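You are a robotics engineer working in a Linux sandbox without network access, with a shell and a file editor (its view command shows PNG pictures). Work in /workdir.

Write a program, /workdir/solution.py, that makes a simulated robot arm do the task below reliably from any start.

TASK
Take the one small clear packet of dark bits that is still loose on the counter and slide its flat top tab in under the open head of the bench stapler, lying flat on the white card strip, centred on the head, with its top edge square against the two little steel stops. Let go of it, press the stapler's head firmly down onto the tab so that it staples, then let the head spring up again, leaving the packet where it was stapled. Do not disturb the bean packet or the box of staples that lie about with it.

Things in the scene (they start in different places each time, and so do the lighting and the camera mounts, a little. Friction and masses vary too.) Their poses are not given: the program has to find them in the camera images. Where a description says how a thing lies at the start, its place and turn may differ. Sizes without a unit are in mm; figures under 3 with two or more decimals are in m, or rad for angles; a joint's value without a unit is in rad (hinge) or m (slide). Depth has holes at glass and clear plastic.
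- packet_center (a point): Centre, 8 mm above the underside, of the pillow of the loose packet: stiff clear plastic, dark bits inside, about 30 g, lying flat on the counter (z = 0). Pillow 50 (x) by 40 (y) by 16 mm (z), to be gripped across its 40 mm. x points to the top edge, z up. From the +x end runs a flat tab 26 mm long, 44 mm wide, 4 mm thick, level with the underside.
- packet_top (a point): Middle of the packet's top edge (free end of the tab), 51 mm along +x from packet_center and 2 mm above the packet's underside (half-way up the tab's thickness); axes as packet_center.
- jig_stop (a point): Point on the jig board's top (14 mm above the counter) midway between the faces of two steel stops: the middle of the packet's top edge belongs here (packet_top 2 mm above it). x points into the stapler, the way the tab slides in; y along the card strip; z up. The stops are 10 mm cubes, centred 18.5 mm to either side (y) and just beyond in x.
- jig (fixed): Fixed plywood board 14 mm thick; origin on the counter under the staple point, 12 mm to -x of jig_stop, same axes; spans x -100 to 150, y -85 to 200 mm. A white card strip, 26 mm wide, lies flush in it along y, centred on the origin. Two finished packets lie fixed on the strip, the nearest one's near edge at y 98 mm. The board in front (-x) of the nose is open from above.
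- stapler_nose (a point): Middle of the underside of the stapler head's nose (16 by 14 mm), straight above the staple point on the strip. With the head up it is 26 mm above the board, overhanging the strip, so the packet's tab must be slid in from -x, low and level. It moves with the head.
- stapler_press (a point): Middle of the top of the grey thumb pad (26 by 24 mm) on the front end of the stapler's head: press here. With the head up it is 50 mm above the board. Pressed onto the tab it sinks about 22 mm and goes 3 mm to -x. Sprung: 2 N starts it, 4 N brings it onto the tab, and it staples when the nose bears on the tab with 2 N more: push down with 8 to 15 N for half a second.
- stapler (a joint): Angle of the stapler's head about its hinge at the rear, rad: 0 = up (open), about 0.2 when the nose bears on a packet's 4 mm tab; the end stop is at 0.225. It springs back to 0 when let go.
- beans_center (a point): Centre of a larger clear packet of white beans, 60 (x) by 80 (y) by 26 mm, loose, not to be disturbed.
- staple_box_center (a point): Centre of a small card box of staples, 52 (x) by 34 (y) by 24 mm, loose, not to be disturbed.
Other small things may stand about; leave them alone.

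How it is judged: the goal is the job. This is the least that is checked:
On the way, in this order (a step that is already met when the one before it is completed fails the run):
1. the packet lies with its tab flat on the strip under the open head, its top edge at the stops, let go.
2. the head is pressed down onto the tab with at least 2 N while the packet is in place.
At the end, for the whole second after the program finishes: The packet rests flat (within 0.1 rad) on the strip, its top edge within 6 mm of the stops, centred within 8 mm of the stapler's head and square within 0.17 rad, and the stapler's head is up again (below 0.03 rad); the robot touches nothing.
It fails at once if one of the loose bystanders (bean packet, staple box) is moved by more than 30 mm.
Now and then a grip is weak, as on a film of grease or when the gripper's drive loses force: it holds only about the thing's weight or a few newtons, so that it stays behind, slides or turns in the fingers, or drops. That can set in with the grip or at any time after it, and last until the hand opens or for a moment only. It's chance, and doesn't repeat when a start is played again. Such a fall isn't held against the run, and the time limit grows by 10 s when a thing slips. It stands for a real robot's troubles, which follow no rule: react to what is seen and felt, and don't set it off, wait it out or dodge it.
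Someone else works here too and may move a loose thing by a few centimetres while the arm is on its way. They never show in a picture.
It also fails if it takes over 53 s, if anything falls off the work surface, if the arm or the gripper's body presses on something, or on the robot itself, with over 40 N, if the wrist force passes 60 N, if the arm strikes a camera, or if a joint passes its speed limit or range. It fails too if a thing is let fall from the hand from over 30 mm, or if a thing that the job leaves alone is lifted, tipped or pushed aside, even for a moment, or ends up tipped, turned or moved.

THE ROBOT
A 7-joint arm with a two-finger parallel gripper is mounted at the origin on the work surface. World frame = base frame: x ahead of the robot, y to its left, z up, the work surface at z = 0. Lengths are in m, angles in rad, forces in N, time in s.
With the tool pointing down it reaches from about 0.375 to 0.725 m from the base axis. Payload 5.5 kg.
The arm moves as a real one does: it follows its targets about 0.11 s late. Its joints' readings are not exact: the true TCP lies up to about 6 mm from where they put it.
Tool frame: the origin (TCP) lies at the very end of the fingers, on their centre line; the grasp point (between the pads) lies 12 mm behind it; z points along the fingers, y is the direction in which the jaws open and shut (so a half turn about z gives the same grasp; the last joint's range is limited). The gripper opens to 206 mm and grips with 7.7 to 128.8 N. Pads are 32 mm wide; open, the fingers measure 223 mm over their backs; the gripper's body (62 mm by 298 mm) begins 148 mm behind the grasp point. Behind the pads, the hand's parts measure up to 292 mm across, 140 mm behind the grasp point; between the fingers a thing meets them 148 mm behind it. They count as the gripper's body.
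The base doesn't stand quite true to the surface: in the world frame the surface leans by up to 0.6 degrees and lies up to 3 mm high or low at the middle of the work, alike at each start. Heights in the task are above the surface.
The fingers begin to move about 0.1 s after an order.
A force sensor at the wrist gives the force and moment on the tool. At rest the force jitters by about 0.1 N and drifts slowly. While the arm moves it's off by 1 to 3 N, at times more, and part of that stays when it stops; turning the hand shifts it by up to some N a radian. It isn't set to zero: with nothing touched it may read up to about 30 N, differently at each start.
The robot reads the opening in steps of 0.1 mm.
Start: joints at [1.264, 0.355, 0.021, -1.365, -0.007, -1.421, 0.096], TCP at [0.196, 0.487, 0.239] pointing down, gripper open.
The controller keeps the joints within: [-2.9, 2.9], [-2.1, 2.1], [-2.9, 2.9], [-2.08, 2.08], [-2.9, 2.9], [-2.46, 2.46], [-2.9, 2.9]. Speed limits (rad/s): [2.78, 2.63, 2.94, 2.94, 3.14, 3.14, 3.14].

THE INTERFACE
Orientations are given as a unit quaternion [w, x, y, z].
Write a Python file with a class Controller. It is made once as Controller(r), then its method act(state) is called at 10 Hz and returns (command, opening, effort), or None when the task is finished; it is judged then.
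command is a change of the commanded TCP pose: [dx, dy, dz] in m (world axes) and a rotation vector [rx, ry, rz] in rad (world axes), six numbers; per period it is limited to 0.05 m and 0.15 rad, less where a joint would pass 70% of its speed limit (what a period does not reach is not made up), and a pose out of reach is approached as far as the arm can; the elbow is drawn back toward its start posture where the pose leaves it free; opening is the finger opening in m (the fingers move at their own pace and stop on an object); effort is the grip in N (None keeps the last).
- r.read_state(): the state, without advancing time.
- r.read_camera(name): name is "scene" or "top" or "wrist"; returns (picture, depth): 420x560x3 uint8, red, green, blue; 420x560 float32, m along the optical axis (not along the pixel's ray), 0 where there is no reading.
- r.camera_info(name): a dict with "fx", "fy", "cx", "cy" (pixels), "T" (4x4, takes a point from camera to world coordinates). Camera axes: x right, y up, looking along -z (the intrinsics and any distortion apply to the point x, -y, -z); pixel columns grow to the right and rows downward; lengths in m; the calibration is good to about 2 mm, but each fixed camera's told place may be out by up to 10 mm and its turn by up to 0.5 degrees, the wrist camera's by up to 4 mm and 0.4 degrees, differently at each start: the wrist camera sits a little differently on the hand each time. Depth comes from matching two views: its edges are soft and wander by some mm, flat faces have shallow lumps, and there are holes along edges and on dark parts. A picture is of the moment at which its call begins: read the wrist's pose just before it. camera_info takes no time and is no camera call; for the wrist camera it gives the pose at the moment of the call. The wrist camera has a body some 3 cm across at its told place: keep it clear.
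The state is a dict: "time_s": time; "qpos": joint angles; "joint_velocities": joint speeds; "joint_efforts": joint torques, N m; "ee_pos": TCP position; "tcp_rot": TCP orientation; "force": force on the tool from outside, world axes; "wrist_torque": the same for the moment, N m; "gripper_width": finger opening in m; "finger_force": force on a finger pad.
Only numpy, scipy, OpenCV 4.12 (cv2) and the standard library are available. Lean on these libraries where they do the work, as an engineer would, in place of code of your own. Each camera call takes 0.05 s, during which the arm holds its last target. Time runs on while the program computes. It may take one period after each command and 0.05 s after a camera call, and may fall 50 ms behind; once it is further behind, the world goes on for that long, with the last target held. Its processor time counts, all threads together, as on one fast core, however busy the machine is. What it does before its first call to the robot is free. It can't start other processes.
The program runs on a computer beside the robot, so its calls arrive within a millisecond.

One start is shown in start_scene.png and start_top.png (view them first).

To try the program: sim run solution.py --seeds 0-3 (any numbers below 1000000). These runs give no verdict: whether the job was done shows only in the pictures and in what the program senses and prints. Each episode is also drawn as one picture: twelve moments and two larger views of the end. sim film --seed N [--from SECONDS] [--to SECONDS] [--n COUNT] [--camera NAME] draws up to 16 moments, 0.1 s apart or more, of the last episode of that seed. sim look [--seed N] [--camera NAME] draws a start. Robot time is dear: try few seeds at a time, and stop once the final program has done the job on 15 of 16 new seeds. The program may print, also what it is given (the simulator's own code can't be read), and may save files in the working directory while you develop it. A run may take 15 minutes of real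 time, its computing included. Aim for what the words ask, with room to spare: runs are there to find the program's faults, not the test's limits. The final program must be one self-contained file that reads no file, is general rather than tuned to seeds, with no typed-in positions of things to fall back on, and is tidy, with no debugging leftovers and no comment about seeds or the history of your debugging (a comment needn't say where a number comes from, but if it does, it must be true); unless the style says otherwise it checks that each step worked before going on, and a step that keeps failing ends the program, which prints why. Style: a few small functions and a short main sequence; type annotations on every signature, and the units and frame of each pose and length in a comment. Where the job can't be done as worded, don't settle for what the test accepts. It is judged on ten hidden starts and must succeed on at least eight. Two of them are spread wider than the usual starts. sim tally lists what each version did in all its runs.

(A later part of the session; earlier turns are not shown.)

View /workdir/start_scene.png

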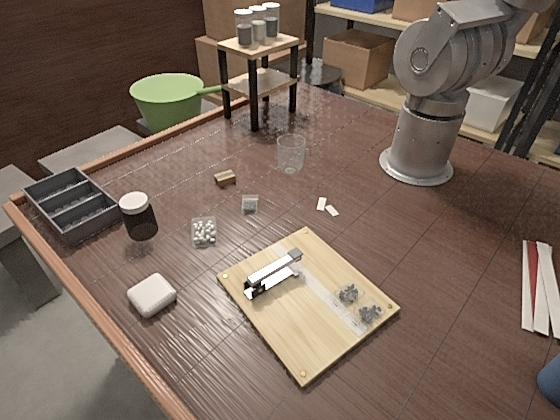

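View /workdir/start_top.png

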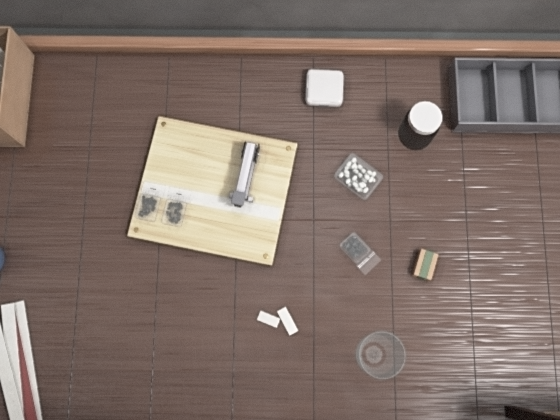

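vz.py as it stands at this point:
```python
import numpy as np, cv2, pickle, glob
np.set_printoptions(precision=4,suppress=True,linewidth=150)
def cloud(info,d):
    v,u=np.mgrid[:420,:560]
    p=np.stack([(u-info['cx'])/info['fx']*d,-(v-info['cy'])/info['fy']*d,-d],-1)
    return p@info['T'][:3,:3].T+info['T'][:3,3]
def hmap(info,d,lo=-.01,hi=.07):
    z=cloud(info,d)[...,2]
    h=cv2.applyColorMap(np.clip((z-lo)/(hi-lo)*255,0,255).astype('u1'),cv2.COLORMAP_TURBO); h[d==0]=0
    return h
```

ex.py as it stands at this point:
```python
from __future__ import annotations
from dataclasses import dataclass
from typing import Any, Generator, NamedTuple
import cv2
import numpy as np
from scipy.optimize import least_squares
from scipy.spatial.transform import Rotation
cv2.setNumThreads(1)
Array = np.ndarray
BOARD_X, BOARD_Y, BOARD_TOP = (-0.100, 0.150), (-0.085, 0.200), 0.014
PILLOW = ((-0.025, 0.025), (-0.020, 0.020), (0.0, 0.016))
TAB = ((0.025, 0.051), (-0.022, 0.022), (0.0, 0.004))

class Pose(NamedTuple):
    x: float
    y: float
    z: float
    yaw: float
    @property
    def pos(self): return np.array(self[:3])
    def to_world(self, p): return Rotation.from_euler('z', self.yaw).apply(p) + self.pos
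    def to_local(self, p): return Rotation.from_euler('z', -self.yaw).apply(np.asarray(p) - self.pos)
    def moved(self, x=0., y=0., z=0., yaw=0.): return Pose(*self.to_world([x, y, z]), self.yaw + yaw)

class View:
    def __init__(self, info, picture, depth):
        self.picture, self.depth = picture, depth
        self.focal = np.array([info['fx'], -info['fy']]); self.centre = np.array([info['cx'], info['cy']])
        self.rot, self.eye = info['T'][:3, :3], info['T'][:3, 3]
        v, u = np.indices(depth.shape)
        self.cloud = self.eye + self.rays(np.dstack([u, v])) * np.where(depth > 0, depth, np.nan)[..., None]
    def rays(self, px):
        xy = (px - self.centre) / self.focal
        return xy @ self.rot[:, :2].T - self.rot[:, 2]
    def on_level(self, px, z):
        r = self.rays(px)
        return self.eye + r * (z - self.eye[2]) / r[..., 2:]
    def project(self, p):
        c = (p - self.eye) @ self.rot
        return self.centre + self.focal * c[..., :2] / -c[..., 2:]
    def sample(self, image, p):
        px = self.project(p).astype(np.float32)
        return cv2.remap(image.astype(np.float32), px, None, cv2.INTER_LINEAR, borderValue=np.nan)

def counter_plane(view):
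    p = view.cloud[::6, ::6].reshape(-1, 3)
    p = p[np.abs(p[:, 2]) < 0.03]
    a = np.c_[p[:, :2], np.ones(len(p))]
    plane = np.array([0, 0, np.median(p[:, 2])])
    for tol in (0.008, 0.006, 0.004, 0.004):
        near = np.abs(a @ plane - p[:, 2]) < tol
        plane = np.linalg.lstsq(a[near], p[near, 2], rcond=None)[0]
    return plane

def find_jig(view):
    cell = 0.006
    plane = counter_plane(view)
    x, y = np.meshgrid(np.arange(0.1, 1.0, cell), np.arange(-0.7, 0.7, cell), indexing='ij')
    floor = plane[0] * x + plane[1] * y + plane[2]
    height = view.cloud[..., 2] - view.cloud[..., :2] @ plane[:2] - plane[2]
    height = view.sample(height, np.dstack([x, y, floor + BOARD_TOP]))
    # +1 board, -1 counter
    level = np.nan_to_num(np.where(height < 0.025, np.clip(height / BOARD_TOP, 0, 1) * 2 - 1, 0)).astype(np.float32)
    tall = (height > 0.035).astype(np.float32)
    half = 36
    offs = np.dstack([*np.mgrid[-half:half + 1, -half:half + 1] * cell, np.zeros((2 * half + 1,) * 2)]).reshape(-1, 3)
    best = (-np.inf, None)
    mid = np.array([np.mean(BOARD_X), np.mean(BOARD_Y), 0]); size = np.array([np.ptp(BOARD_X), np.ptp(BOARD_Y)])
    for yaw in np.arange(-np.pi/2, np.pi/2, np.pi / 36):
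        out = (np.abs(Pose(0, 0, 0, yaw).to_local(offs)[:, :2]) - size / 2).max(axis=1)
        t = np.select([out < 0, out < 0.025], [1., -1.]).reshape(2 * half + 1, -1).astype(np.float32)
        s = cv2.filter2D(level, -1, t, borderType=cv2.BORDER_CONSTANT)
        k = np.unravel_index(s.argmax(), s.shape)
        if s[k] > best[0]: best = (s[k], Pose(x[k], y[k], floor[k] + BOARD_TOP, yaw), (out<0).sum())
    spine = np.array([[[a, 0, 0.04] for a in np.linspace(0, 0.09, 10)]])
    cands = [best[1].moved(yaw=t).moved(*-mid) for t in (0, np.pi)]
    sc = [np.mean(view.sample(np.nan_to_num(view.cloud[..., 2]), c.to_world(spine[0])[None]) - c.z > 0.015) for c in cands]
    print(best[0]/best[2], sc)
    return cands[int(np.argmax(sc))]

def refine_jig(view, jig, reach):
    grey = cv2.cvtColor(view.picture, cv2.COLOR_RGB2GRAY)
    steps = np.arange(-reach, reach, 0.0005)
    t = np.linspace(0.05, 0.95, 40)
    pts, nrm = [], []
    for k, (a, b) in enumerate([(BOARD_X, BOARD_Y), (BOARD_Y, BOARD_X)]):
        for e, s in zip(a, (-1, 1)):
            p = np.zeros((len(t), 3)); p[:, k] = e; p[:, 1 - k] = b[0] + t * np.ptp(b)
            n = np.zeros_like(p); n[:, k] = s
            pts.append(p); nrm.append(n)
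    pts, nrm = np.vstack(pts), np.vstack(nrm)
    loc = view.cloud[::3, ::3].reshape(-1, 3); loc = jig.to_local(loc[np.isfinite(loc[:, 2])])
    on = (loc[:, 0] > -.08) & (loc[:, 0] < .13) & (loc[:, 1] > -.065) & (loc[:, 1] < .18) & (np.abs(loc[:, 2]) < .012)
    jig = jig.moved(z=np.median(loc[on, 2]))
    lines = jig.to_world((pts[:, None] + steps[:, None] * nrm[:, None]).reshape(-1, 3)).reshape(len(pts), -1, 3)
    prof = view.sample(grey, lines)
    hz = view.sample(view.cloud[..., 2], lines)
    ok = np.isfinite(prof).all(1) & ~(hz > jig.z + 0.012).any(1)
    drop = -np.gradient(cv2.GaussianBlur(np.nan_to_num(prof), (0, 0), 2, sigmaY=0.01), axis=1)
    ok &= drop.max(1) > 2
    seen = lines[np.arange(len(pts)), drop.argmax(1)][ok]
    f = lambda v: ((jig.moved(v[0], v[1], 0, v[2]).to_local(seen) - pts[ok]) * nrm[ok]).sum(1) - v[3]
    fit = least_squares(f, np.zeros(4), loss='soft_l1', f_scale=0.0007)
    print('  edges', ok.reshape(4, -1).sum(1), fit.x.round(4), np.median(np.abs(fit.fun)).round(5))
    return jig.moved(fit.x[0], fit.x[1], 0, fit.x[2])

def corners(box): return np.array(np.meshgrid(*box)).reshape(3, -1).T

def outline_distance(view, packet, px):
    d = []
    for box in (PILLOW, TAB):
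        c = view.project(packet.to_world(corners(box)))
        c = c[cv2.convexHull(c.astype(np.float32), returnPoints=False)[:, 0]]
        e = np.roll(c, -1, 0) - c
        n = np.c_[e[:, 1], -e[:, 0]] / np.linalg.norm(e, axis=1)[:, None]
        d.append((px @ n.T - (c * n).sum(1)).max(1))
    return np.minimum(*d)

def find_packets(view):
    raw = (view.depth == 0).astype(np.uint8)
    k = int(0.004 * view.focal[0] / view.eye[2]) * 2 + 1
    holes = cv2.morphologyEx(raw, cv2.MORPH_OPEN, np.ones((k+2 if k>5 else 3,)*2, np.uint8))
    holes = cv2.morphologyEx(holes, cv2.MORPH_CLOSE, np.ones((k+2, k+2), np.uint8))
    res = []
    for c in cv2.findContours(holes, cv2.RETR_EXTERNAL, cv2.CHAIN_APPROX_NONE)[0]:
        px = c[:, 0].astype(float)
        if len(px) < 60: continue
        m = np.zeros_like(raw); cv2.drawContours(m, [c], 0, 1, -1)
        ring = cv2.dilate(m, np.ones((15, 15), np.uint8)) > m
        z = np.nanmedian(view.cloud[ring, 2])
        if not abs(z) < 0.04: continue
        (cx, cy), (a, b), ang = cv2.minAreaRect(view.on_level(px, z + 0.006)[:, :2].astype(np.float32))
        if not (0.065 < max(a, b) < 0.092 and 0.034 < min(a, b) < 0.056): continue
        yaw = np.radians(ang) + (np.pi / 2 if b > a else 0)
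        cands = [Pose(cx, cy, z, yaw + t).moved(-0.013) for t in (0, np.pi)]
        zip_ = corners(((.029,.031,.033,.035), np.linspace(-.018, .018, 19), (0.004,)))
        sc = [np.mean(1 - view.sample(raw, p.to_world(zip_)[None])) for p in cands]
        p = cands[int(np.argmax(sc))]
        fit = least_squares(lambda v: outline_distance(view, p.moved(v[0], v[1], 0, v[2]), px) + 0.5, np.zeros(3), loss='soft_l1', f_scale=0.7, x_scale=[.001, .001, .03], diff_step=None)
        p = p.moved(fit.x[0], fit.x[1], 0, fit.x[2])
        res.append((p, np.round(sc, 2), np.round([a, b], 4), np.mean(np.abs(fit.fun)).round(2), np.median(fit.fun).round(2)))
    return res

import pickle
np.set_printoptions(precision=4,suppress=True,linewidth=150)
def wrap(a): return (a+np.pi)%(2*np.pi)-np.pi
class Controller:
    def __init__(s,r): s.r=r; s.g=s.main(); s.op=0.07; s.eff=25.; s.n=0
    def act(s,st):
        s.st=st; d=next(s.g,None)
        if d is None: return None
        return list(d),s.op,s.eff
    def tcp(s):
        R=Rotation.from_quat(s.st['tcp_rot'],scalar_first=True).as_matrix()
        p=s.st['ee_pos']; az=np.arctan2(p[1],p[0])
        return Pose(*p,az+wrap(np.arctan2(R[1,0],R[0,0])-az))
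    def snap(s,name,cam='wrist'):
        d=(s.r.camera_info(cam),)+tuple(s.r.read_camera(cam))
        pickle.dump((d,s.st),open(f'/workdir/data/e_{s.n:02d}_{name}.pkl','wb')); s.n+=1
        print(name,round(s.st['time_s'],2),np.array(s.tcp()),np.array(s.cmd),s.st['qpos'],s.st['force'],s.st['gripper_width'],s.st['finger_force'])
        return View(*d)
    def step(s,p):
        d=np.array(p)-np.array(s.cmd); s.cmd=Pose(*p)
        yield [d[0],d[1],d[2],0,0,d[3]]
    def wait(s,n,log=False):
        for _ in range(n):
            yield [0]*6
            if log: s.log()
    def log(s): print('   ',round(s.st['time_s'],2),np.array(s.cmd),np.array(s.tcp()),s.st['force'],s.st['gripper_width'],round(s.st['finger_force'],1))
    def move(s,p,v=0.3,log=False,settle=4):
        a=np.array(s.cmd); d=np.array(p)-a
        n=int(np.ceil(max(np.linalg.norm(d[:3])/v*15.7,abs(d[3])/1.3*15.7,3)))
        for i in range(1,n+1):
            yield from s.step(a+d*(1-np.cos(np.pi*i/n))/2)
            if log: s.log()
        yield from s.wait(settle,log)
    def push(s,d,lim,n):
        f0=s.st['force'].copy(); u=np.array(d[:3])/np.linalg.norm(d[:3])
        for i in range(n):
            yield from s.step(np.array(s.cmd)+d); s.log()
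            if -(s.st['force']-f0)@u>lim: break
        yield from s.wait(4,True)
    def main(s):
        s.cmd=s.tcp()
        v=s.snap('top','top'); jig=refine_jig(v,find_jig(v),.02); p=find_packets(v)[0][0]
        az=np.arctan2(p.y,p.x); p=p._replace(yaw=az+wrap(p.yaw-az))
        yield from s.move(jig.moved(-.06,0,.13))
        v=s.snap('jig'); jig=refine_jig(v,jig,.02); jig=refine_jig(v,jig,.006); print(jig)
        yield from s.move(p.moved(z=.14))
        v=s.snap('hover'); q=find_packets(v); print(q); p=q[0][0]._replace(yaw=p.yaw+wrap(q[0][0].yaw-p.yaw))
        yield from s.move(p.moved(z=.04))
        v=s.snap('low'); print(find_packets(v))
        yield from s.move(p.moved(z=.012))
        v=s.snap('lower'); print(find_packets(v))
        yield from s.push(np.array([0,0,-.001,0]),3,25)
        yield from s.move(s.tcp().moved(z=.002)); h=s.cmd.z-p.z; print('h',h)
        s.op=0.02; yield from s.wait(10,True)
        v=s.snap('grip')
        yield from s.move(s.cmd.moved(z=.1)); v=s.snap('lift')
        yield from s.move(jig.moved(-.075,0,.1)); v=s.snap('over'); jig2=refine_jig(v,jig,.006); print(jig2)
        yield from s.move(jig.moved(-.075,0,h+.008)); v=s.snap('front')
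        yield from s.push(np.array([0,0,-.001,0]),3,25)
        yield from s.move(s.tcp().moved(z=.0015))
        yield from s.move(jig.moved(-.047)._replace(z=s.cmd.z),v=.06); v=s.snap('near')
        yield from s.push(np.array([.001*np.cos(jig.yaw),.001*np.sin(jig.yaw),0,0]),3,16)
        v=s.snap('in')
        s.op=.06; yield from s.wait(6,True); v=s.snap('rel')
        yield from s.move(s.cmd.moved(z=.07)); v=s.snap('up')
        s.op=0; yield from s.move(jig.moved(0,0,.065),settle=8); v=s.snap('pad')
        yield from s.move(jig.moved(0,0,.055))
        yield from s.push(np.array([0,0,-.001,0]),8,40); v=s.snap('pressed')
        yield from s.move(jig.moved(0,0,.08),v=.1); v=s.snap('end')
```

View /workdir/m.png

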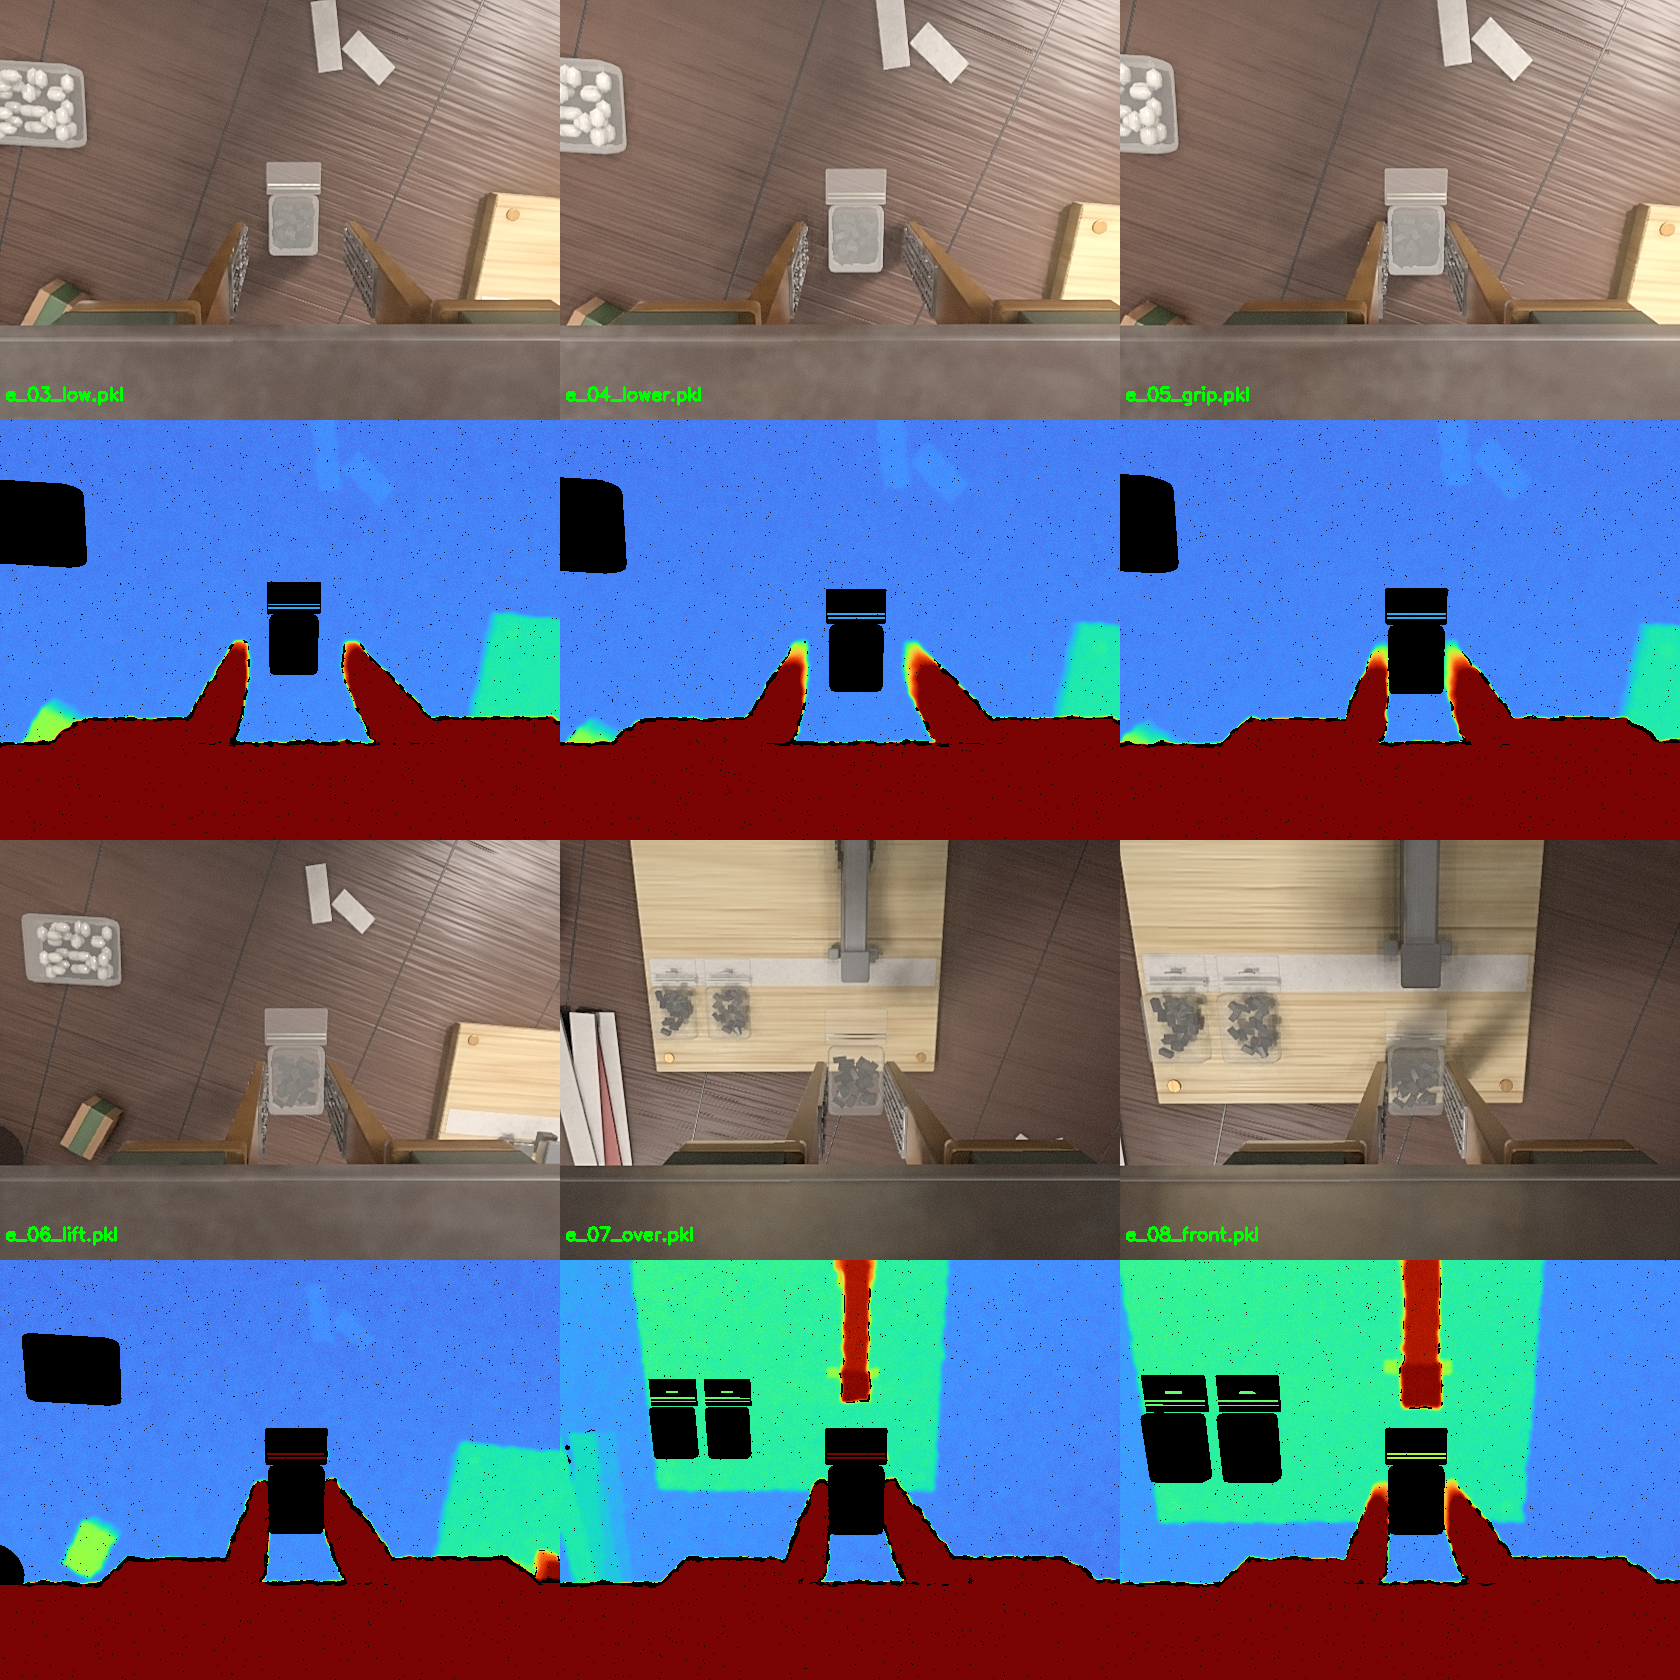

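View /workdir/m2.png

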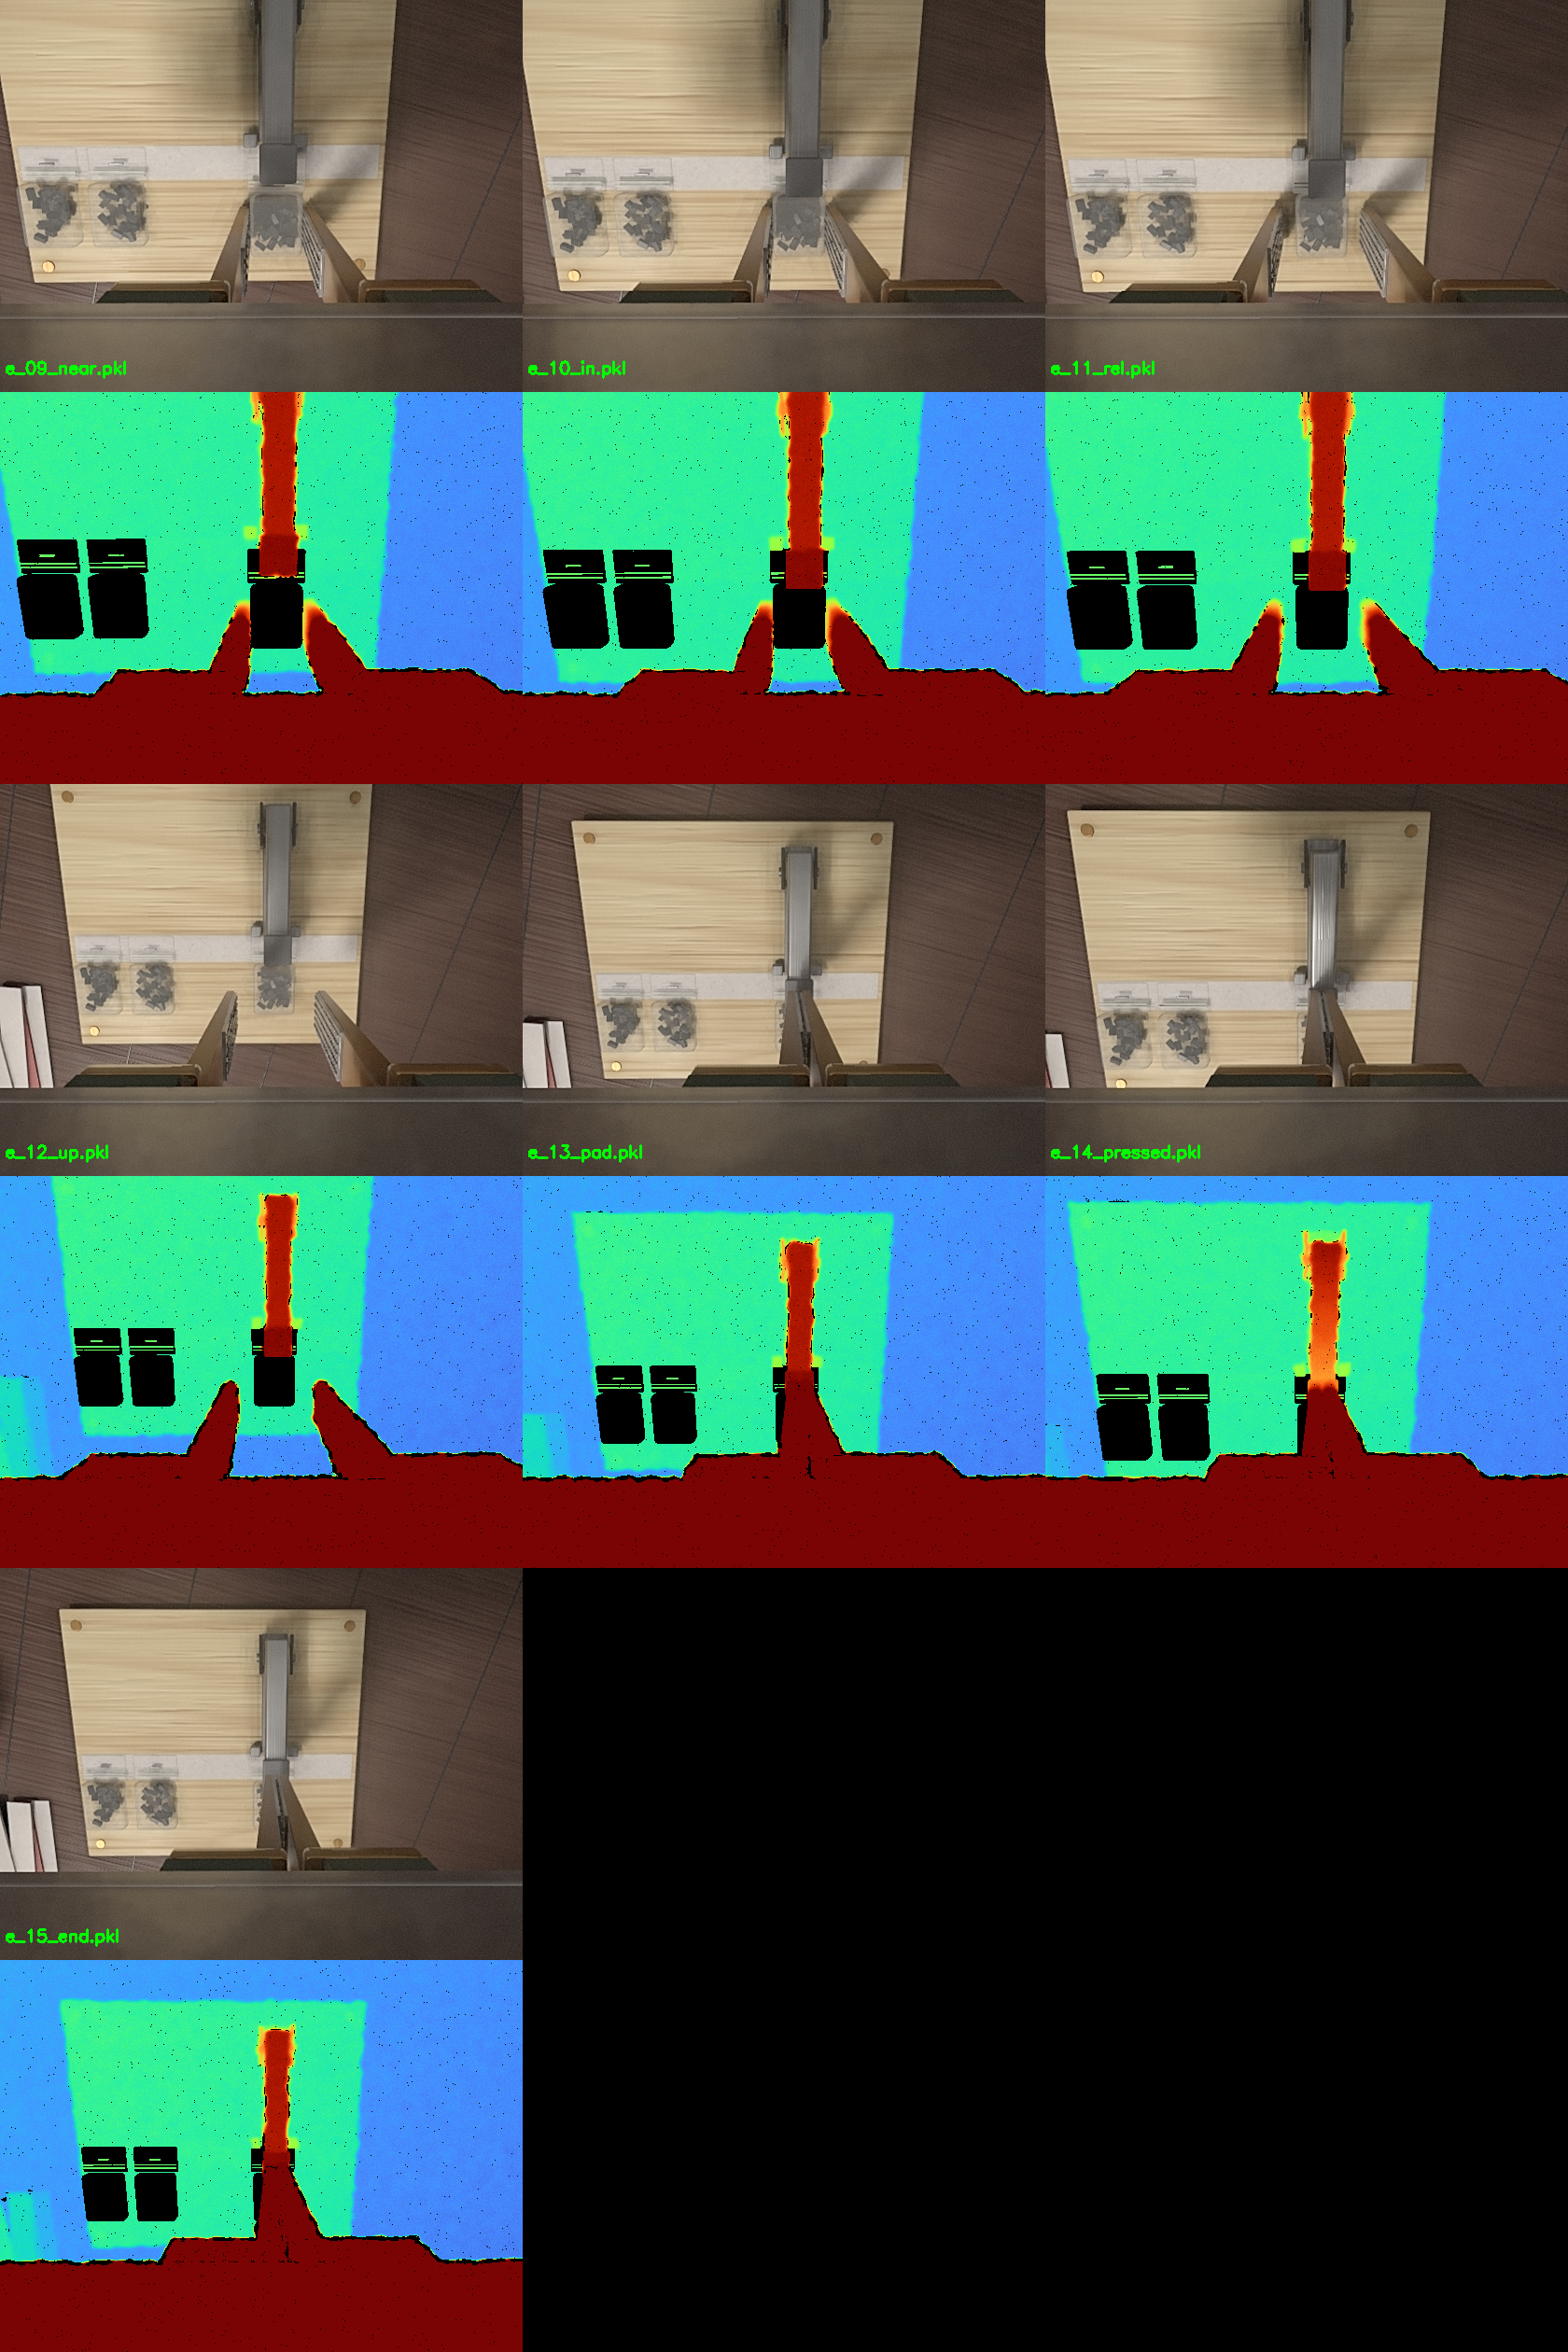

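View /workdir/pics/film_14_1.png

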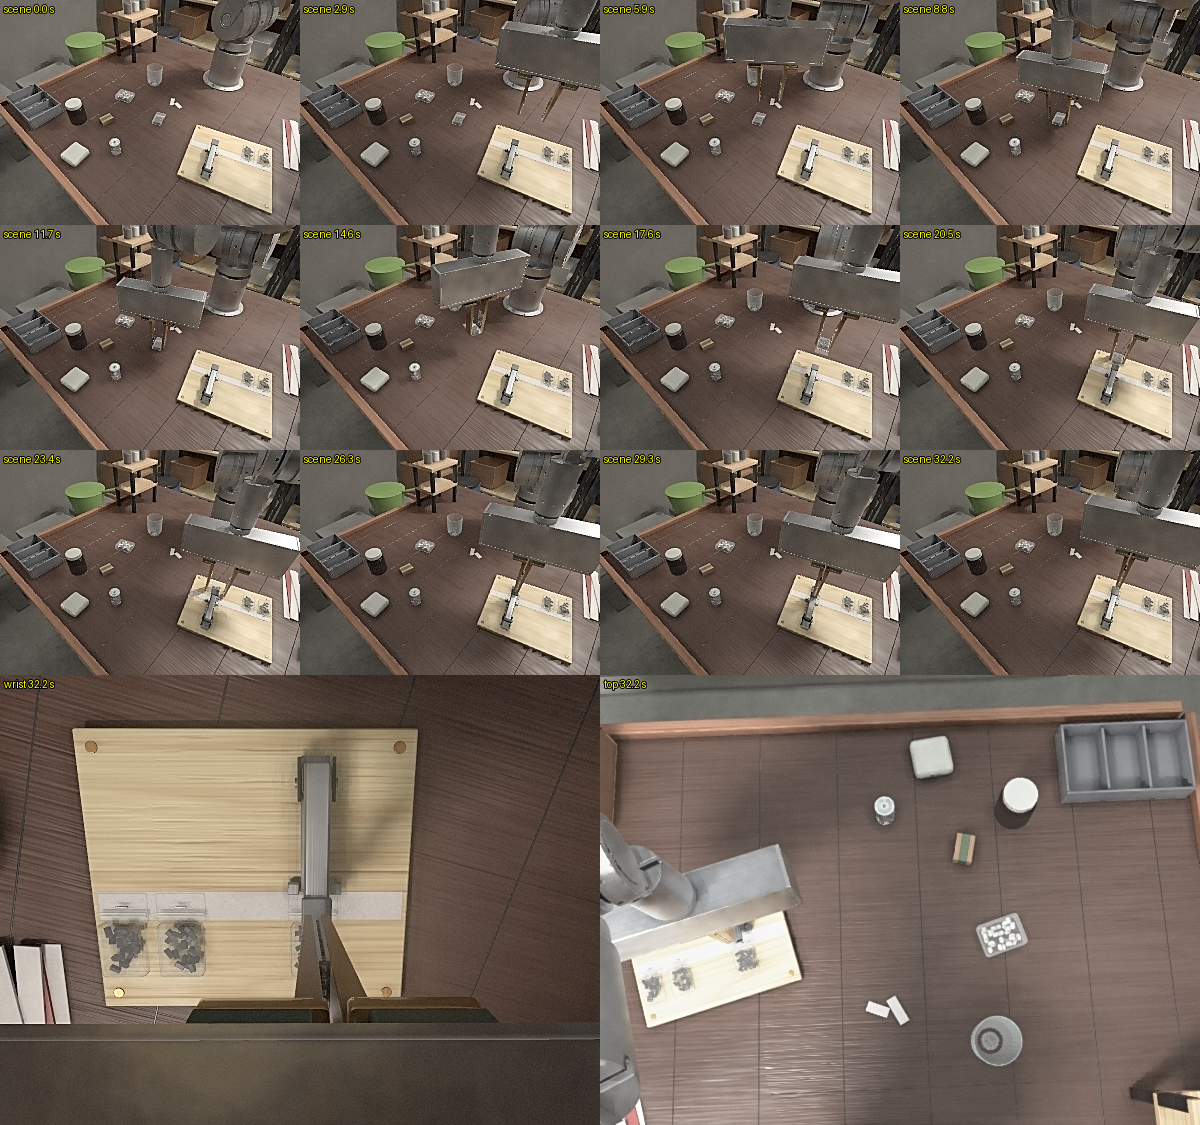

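```bash
cd /workdir; cat > kin.py <<'E'
from vz import *
from scipy.spatial.transform import Rotation as R
from scipy.optimize import least_squares
import itertools
S=[pickle.load(open(f,'rb'))[1] for f in sorted(glob.glob('data/e_*'))]
def fk(q,p,sg):
    Rm=np.eye(3); x=np.zeros(3)
    off=[[0,0,0],[p[4],0,p[0]],[0,0,p[1]],[p[5],0,0],[p[6],0,p[2]],[0,0,0],[p[7],0,p[3]]]
    for k in range(7):
        x=x+Rm@off[k]; Rm=Rm@R.from_euler('zy'[k%2],q[k]*sg[k]).as_matrix()
    return x,Rm
if __name__=='__main__':
  for sg in itertools.product([1],[1],[1,-1],[1,-1],[1,-1],[1,-1],[1]):
    f=lambda p:np.concatenate([fk(s['qpos'],p,sg)[0]-s['ee_pos'] for s in S])
    r=least_squares(f,[.3,.4,.4,.4,0,0,0,0]); 
    if r.cost<1e-3: print(sg,r.x,np.abs(r.fun).max(),fk(S[3]['qpos'],r.x,sg)[1][:,2])
E
python3 kin.py
```

```bash
cd /workdir; python3 - <<'E'
from kin import *
for sg in itertools.product([1],[1,-1],[1,-1],[1,-1],[1,-1],[1,-1],[1,-1]):
    Rs=[R.from_quat(s['tcp_rot'],scalar_first=True).as_matrix() for s in S]
    D=[fk(s['qpos'],np.zeros(8),sg)[1].T@r for s,r in zip(S,Rs)]
    e=np.std(D,axis=0).max()
    if e<.02:
        f=lambda p:np.concatenate([fk(s['qpos'],p[:8],sg)[0]+p[8]*r[:,0]+p[9]*r[:,1]-s['ee_pos'] for s,r in zip(S,Rs)])
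        r=least_squares(f,[.3,.4,.4,.4,0,0,0,0,0,0]); print(sg,e,D[0].round(2).tolist(),r.x,np.abs(r.fun).max())
E
```

```text
(1, 1, 1, -1, 1, -1, 1) 2.3387263717801085e-16 [[-1.0, 0.0, 0.0], [-0.0, -1.0, 0.0], [0.0, 0.0, 1.0]] [ 5.3421  0.3975  0.3547  5.4677 -0.1474 -0.0372 -0.033  -0.1892  0.0142  0.0296] 0.04253677548317458
(1, -1, 1, 1, 1, 1, 1) 0.003125981588231113 [[-1.0, 0.0, 0.0], [0.0, -1.0, 0.0], [0.0, 0.0, 1.0]] [-6.5063 -0.2563  0.2221 -6.8239  0.0605 -0.2729  0.2801 -0.9068  0.0054  0.032 ] 0.04939467809144952
```

```bash
cd /workdir; python3 - <<'E'
from kin import *
sg=(1, 1, 1, -1, 1, -1, 1)
A=[];b=[]
for s in S:
    Rm=np.eye(3); row=[Rm]
    for k in range(7):
        Rm=Rm@R.from_euler('zy'[k%2],s['qpos'][k]*sg[k]).as_matrix(); row.append(Rm)
    A.append(np.hstack(row)); b.append(s['ee_pos'])
A=np.vstack(A); b=np.concatenate(b)
x=np.linalg.lstsq(A,b,rcond=1e-7)[0]; print(x.reshape(-1,3),np.abs(A@x-b).max())
for s in S: print(s['qpos'],s['ee_pos'])
E
```

```text
[[ 0.      0.      0.1665]
 [-0.      0.0499  0.1665]
 [ 0.      0.0499  0.2291]
 [-0.     -0.0413  0.2291]
 [ 0.     -0.0413  0.1827]
 [-0.     -0.0319  0.1827]
 [-0.     -0.0319  0.2346]
 [-0.     -0.      0.2346]] 6.106226635438361e-16
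[ 1.2635  0.3552  0.0213 -1.3659 -0.0073 -1.4215  0.0955] [0.1954 0.4869 0.2381]
[ 0.72    0.3416 -0.27   -1.6929  0.1002 -1.1226  0.1523] [0.4118 0.179  0.1438]
[ 0.2908  0.4843 -0.4572 -1.5614  0.2276 -1.1499  2.5727] [ 0.4779 -0.0565  0.1367]
[ 0.1625  0.5734 -0.3214 -1.6727  0.216  -0.9293  2.5512] [ 0.4902 -0.0739  0.0445]
[ 0.1198  0.5963 -0.2585 -1.7179  0.1897 -0.8553  2.5718] [ 0.4885 -0.0751  0.0143]
[ 0.041   0.567  -0.1386 -1.7663  0.102  -0.8163  2.6467] [ 0.489  -0.0743  0.0059]
[ 0.0399  0.4277 -0.1359 -1.6576  0.0641 -1.0585  2.6795] [ 0.4895 -0.0753  0.107 ]
[ 0.3407  0.2217  0.166  -1.8916 -0.0429 -1.0315  0.2632] [0.405  0.157  0.1202]
[ 0.4251  0.3715  0.0671 -1.9883 -0.0359 -0.7846  0.2508] [0.4046 0.1564 0.0297]
[ 0.5024  0.4613 -0.0562 -1.8784  0.0348 -0.8029  0.1711] [0.4324 0.1624 0.0223]
[ 0.5118  0.4828 -0.0696 -1.8451  0.0448 -0.8187  0.1586] [0.4399 0.1663 0.0217]
[ 0.5157  0.4841 -0.0751 -1.842   0.048  -0.8186  0.1552] [0.4412 0.1668 0.0222]
[ 0.5213  0.3877 -0.0808 -1.7582  0.0379 -0.9958  0.1648] [0.4423 0.168  0.0921]
[ 0.4856  0.4578 -0.0558 -1.6663  0.0289 -1.0187  0.1591] [0.4773 0.1764 0.085 ]
[ 0.4845  0.5013 -0.0545 -1.7084  0.0329 -0.9332  0.1554] [0.4773 0.1766 0.0501]
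[ 0.483   0.4399 -0.0519 -1.6471  0.0256 -1.0553  0.1623] [0.4774 0.1767 0.1   ]
```

```bash
cd /workdir; python3 - <<'E'
s=open('ex.py').read()
s=s[:s.index('    def main(s):')]+'''    def rep(s):
        R=Rotation.from_quat(s.st['tcp_rot'],scalar_first=True).as_matrix()
        print(round(s.st['time_s'],1),np.array(s.cmd),np.array(s.tcp()),R[:,2],s.st['qpos'])
    def main(s):
        s.cmd=s.tcp(); az=-.1
        P=lambda r,z,d:Pose(r*np.cos(az),r*np.sin(az),z,az-d)
        for r,z,d in [(.5,.15,2.7),(.5,.15,2.9),(.5,.15,3.1),(.5,.15,3.1),(.5,.15,3.2),(.5,.15,2.5),(.5,.15,-2.9),(.5,.15,-3.1),(.5,.15,-3.25),(.5,.15,-3.25)]:
            yield from s.move(P(r,z,d),settle=5); s.rep()
'''
open('ex2.py','w').write(s)
E
sim run ex2.py --seeds 1
```

```text
seed 1: ran (20.8 s)
  peaks (forces smoothed over 0.04 s; joint_speed as a share of its limit): {'wrist_N': 2.18, 'joint_speed': 0.68}
  printed:
    5.4 [ 0.4975 -0.0499  0.15   -2.8   ] [ 0.4964 -0.0492  0.1505 -2.7999] [-0.0029  0.0005 -1.    ] [ 0.263   0.4871 -0.403  -1.4979  0.1985 -1.2     2.6293]
    6.2 [ 0.4975 -0.0499  0.15   -3.    ] [ 0.4982 -0.0499  0.1505 -2.9997] [ 0.0015 -0.0004 -1.    ] [ 0.2745  0.495  -0.424  -1.4929  0.2112 -1.1975  2.8184]
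    7.0 [ 0.4975 -0.0499  0.15   -3.2   ] [ 0.4987 -0.0479  0.1502 -3.1964] [ 0.0004  0.0003 -1.    ] [ 0.3938  0.601  -0.6566 -1.4309  0.3746 -1.2358  2.8955]
    7.8 [ 0.4975 -0.0499  0.15   -3.2   ] [ 0.4978 -0.0493  0.1504 -3.2001] [ 0.0001  0.0005 -1.    ] [ 0.3921  0.6004 -0.6584 -1.432   0.3753 -1.2362  2.8955]
    8.6 [ 0.4975 -0.0499  0.15   -3.3   ] [ 0.4966 -0.0509  0.1503  2.9797] [-0.0009  0.0004 -1.    ] [ 0.4513  0.69   -0.8275 -1.3949  0.5115 -1.2785  2.8957]
    10.0 [ 0.4975 -0.0499  0.15   -2.6   ] [ 0.4976 -0.049   0.1503 -2.5994] [-0.0006  0.0004 -1.    ] [ 0.3175  0.5277 -0.5009 -1.4716  0.2618 -1.2098  2.3805]
    17.1 [ 0.4975 -0.0499  0.15    2.8   ] [ 0.4981 -0.0495  0.1504  2.8002] [ 0.0007 -0.0001 -1.    ] [-0.193   0.3058  0.247  -1.6806 -0.0804 -1.1643 -2.7254]
    17.9 [ 0.4975 -0.0499  0.15    3.    ] [ 0.4981 -0.0491  0.1503  2.999 ] [-0.0004  0.0012 -1.    ] [-0.282   0.2872  0.3603 -1.71   -0.1076 -1.1643 -2.8917]
    18.7 [ 0.4975 -0.0499  0.15    3.15  ] [ 0.4968 -0.0499  0.1503 -3.1558] [-0.0011 -0.0001 -1.    ] [-0.653   0.2302  0.8243 -1.8296 -0.1835 -1.1615 -2.8955]
    19.5 [ 0.4975 -0.0499  0.15    3.15  ] [ 0.4976 -0.0489  0.15   -3.153 ] [-0.0011  0.0017 -1.    ] [-0.6581  0.2318  0.8322 -1.8296 -0.1842 -1.1615 -2.8955]
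seed 1 drawn, picture: /workdir/pics/film_15_1.png
1 run
```

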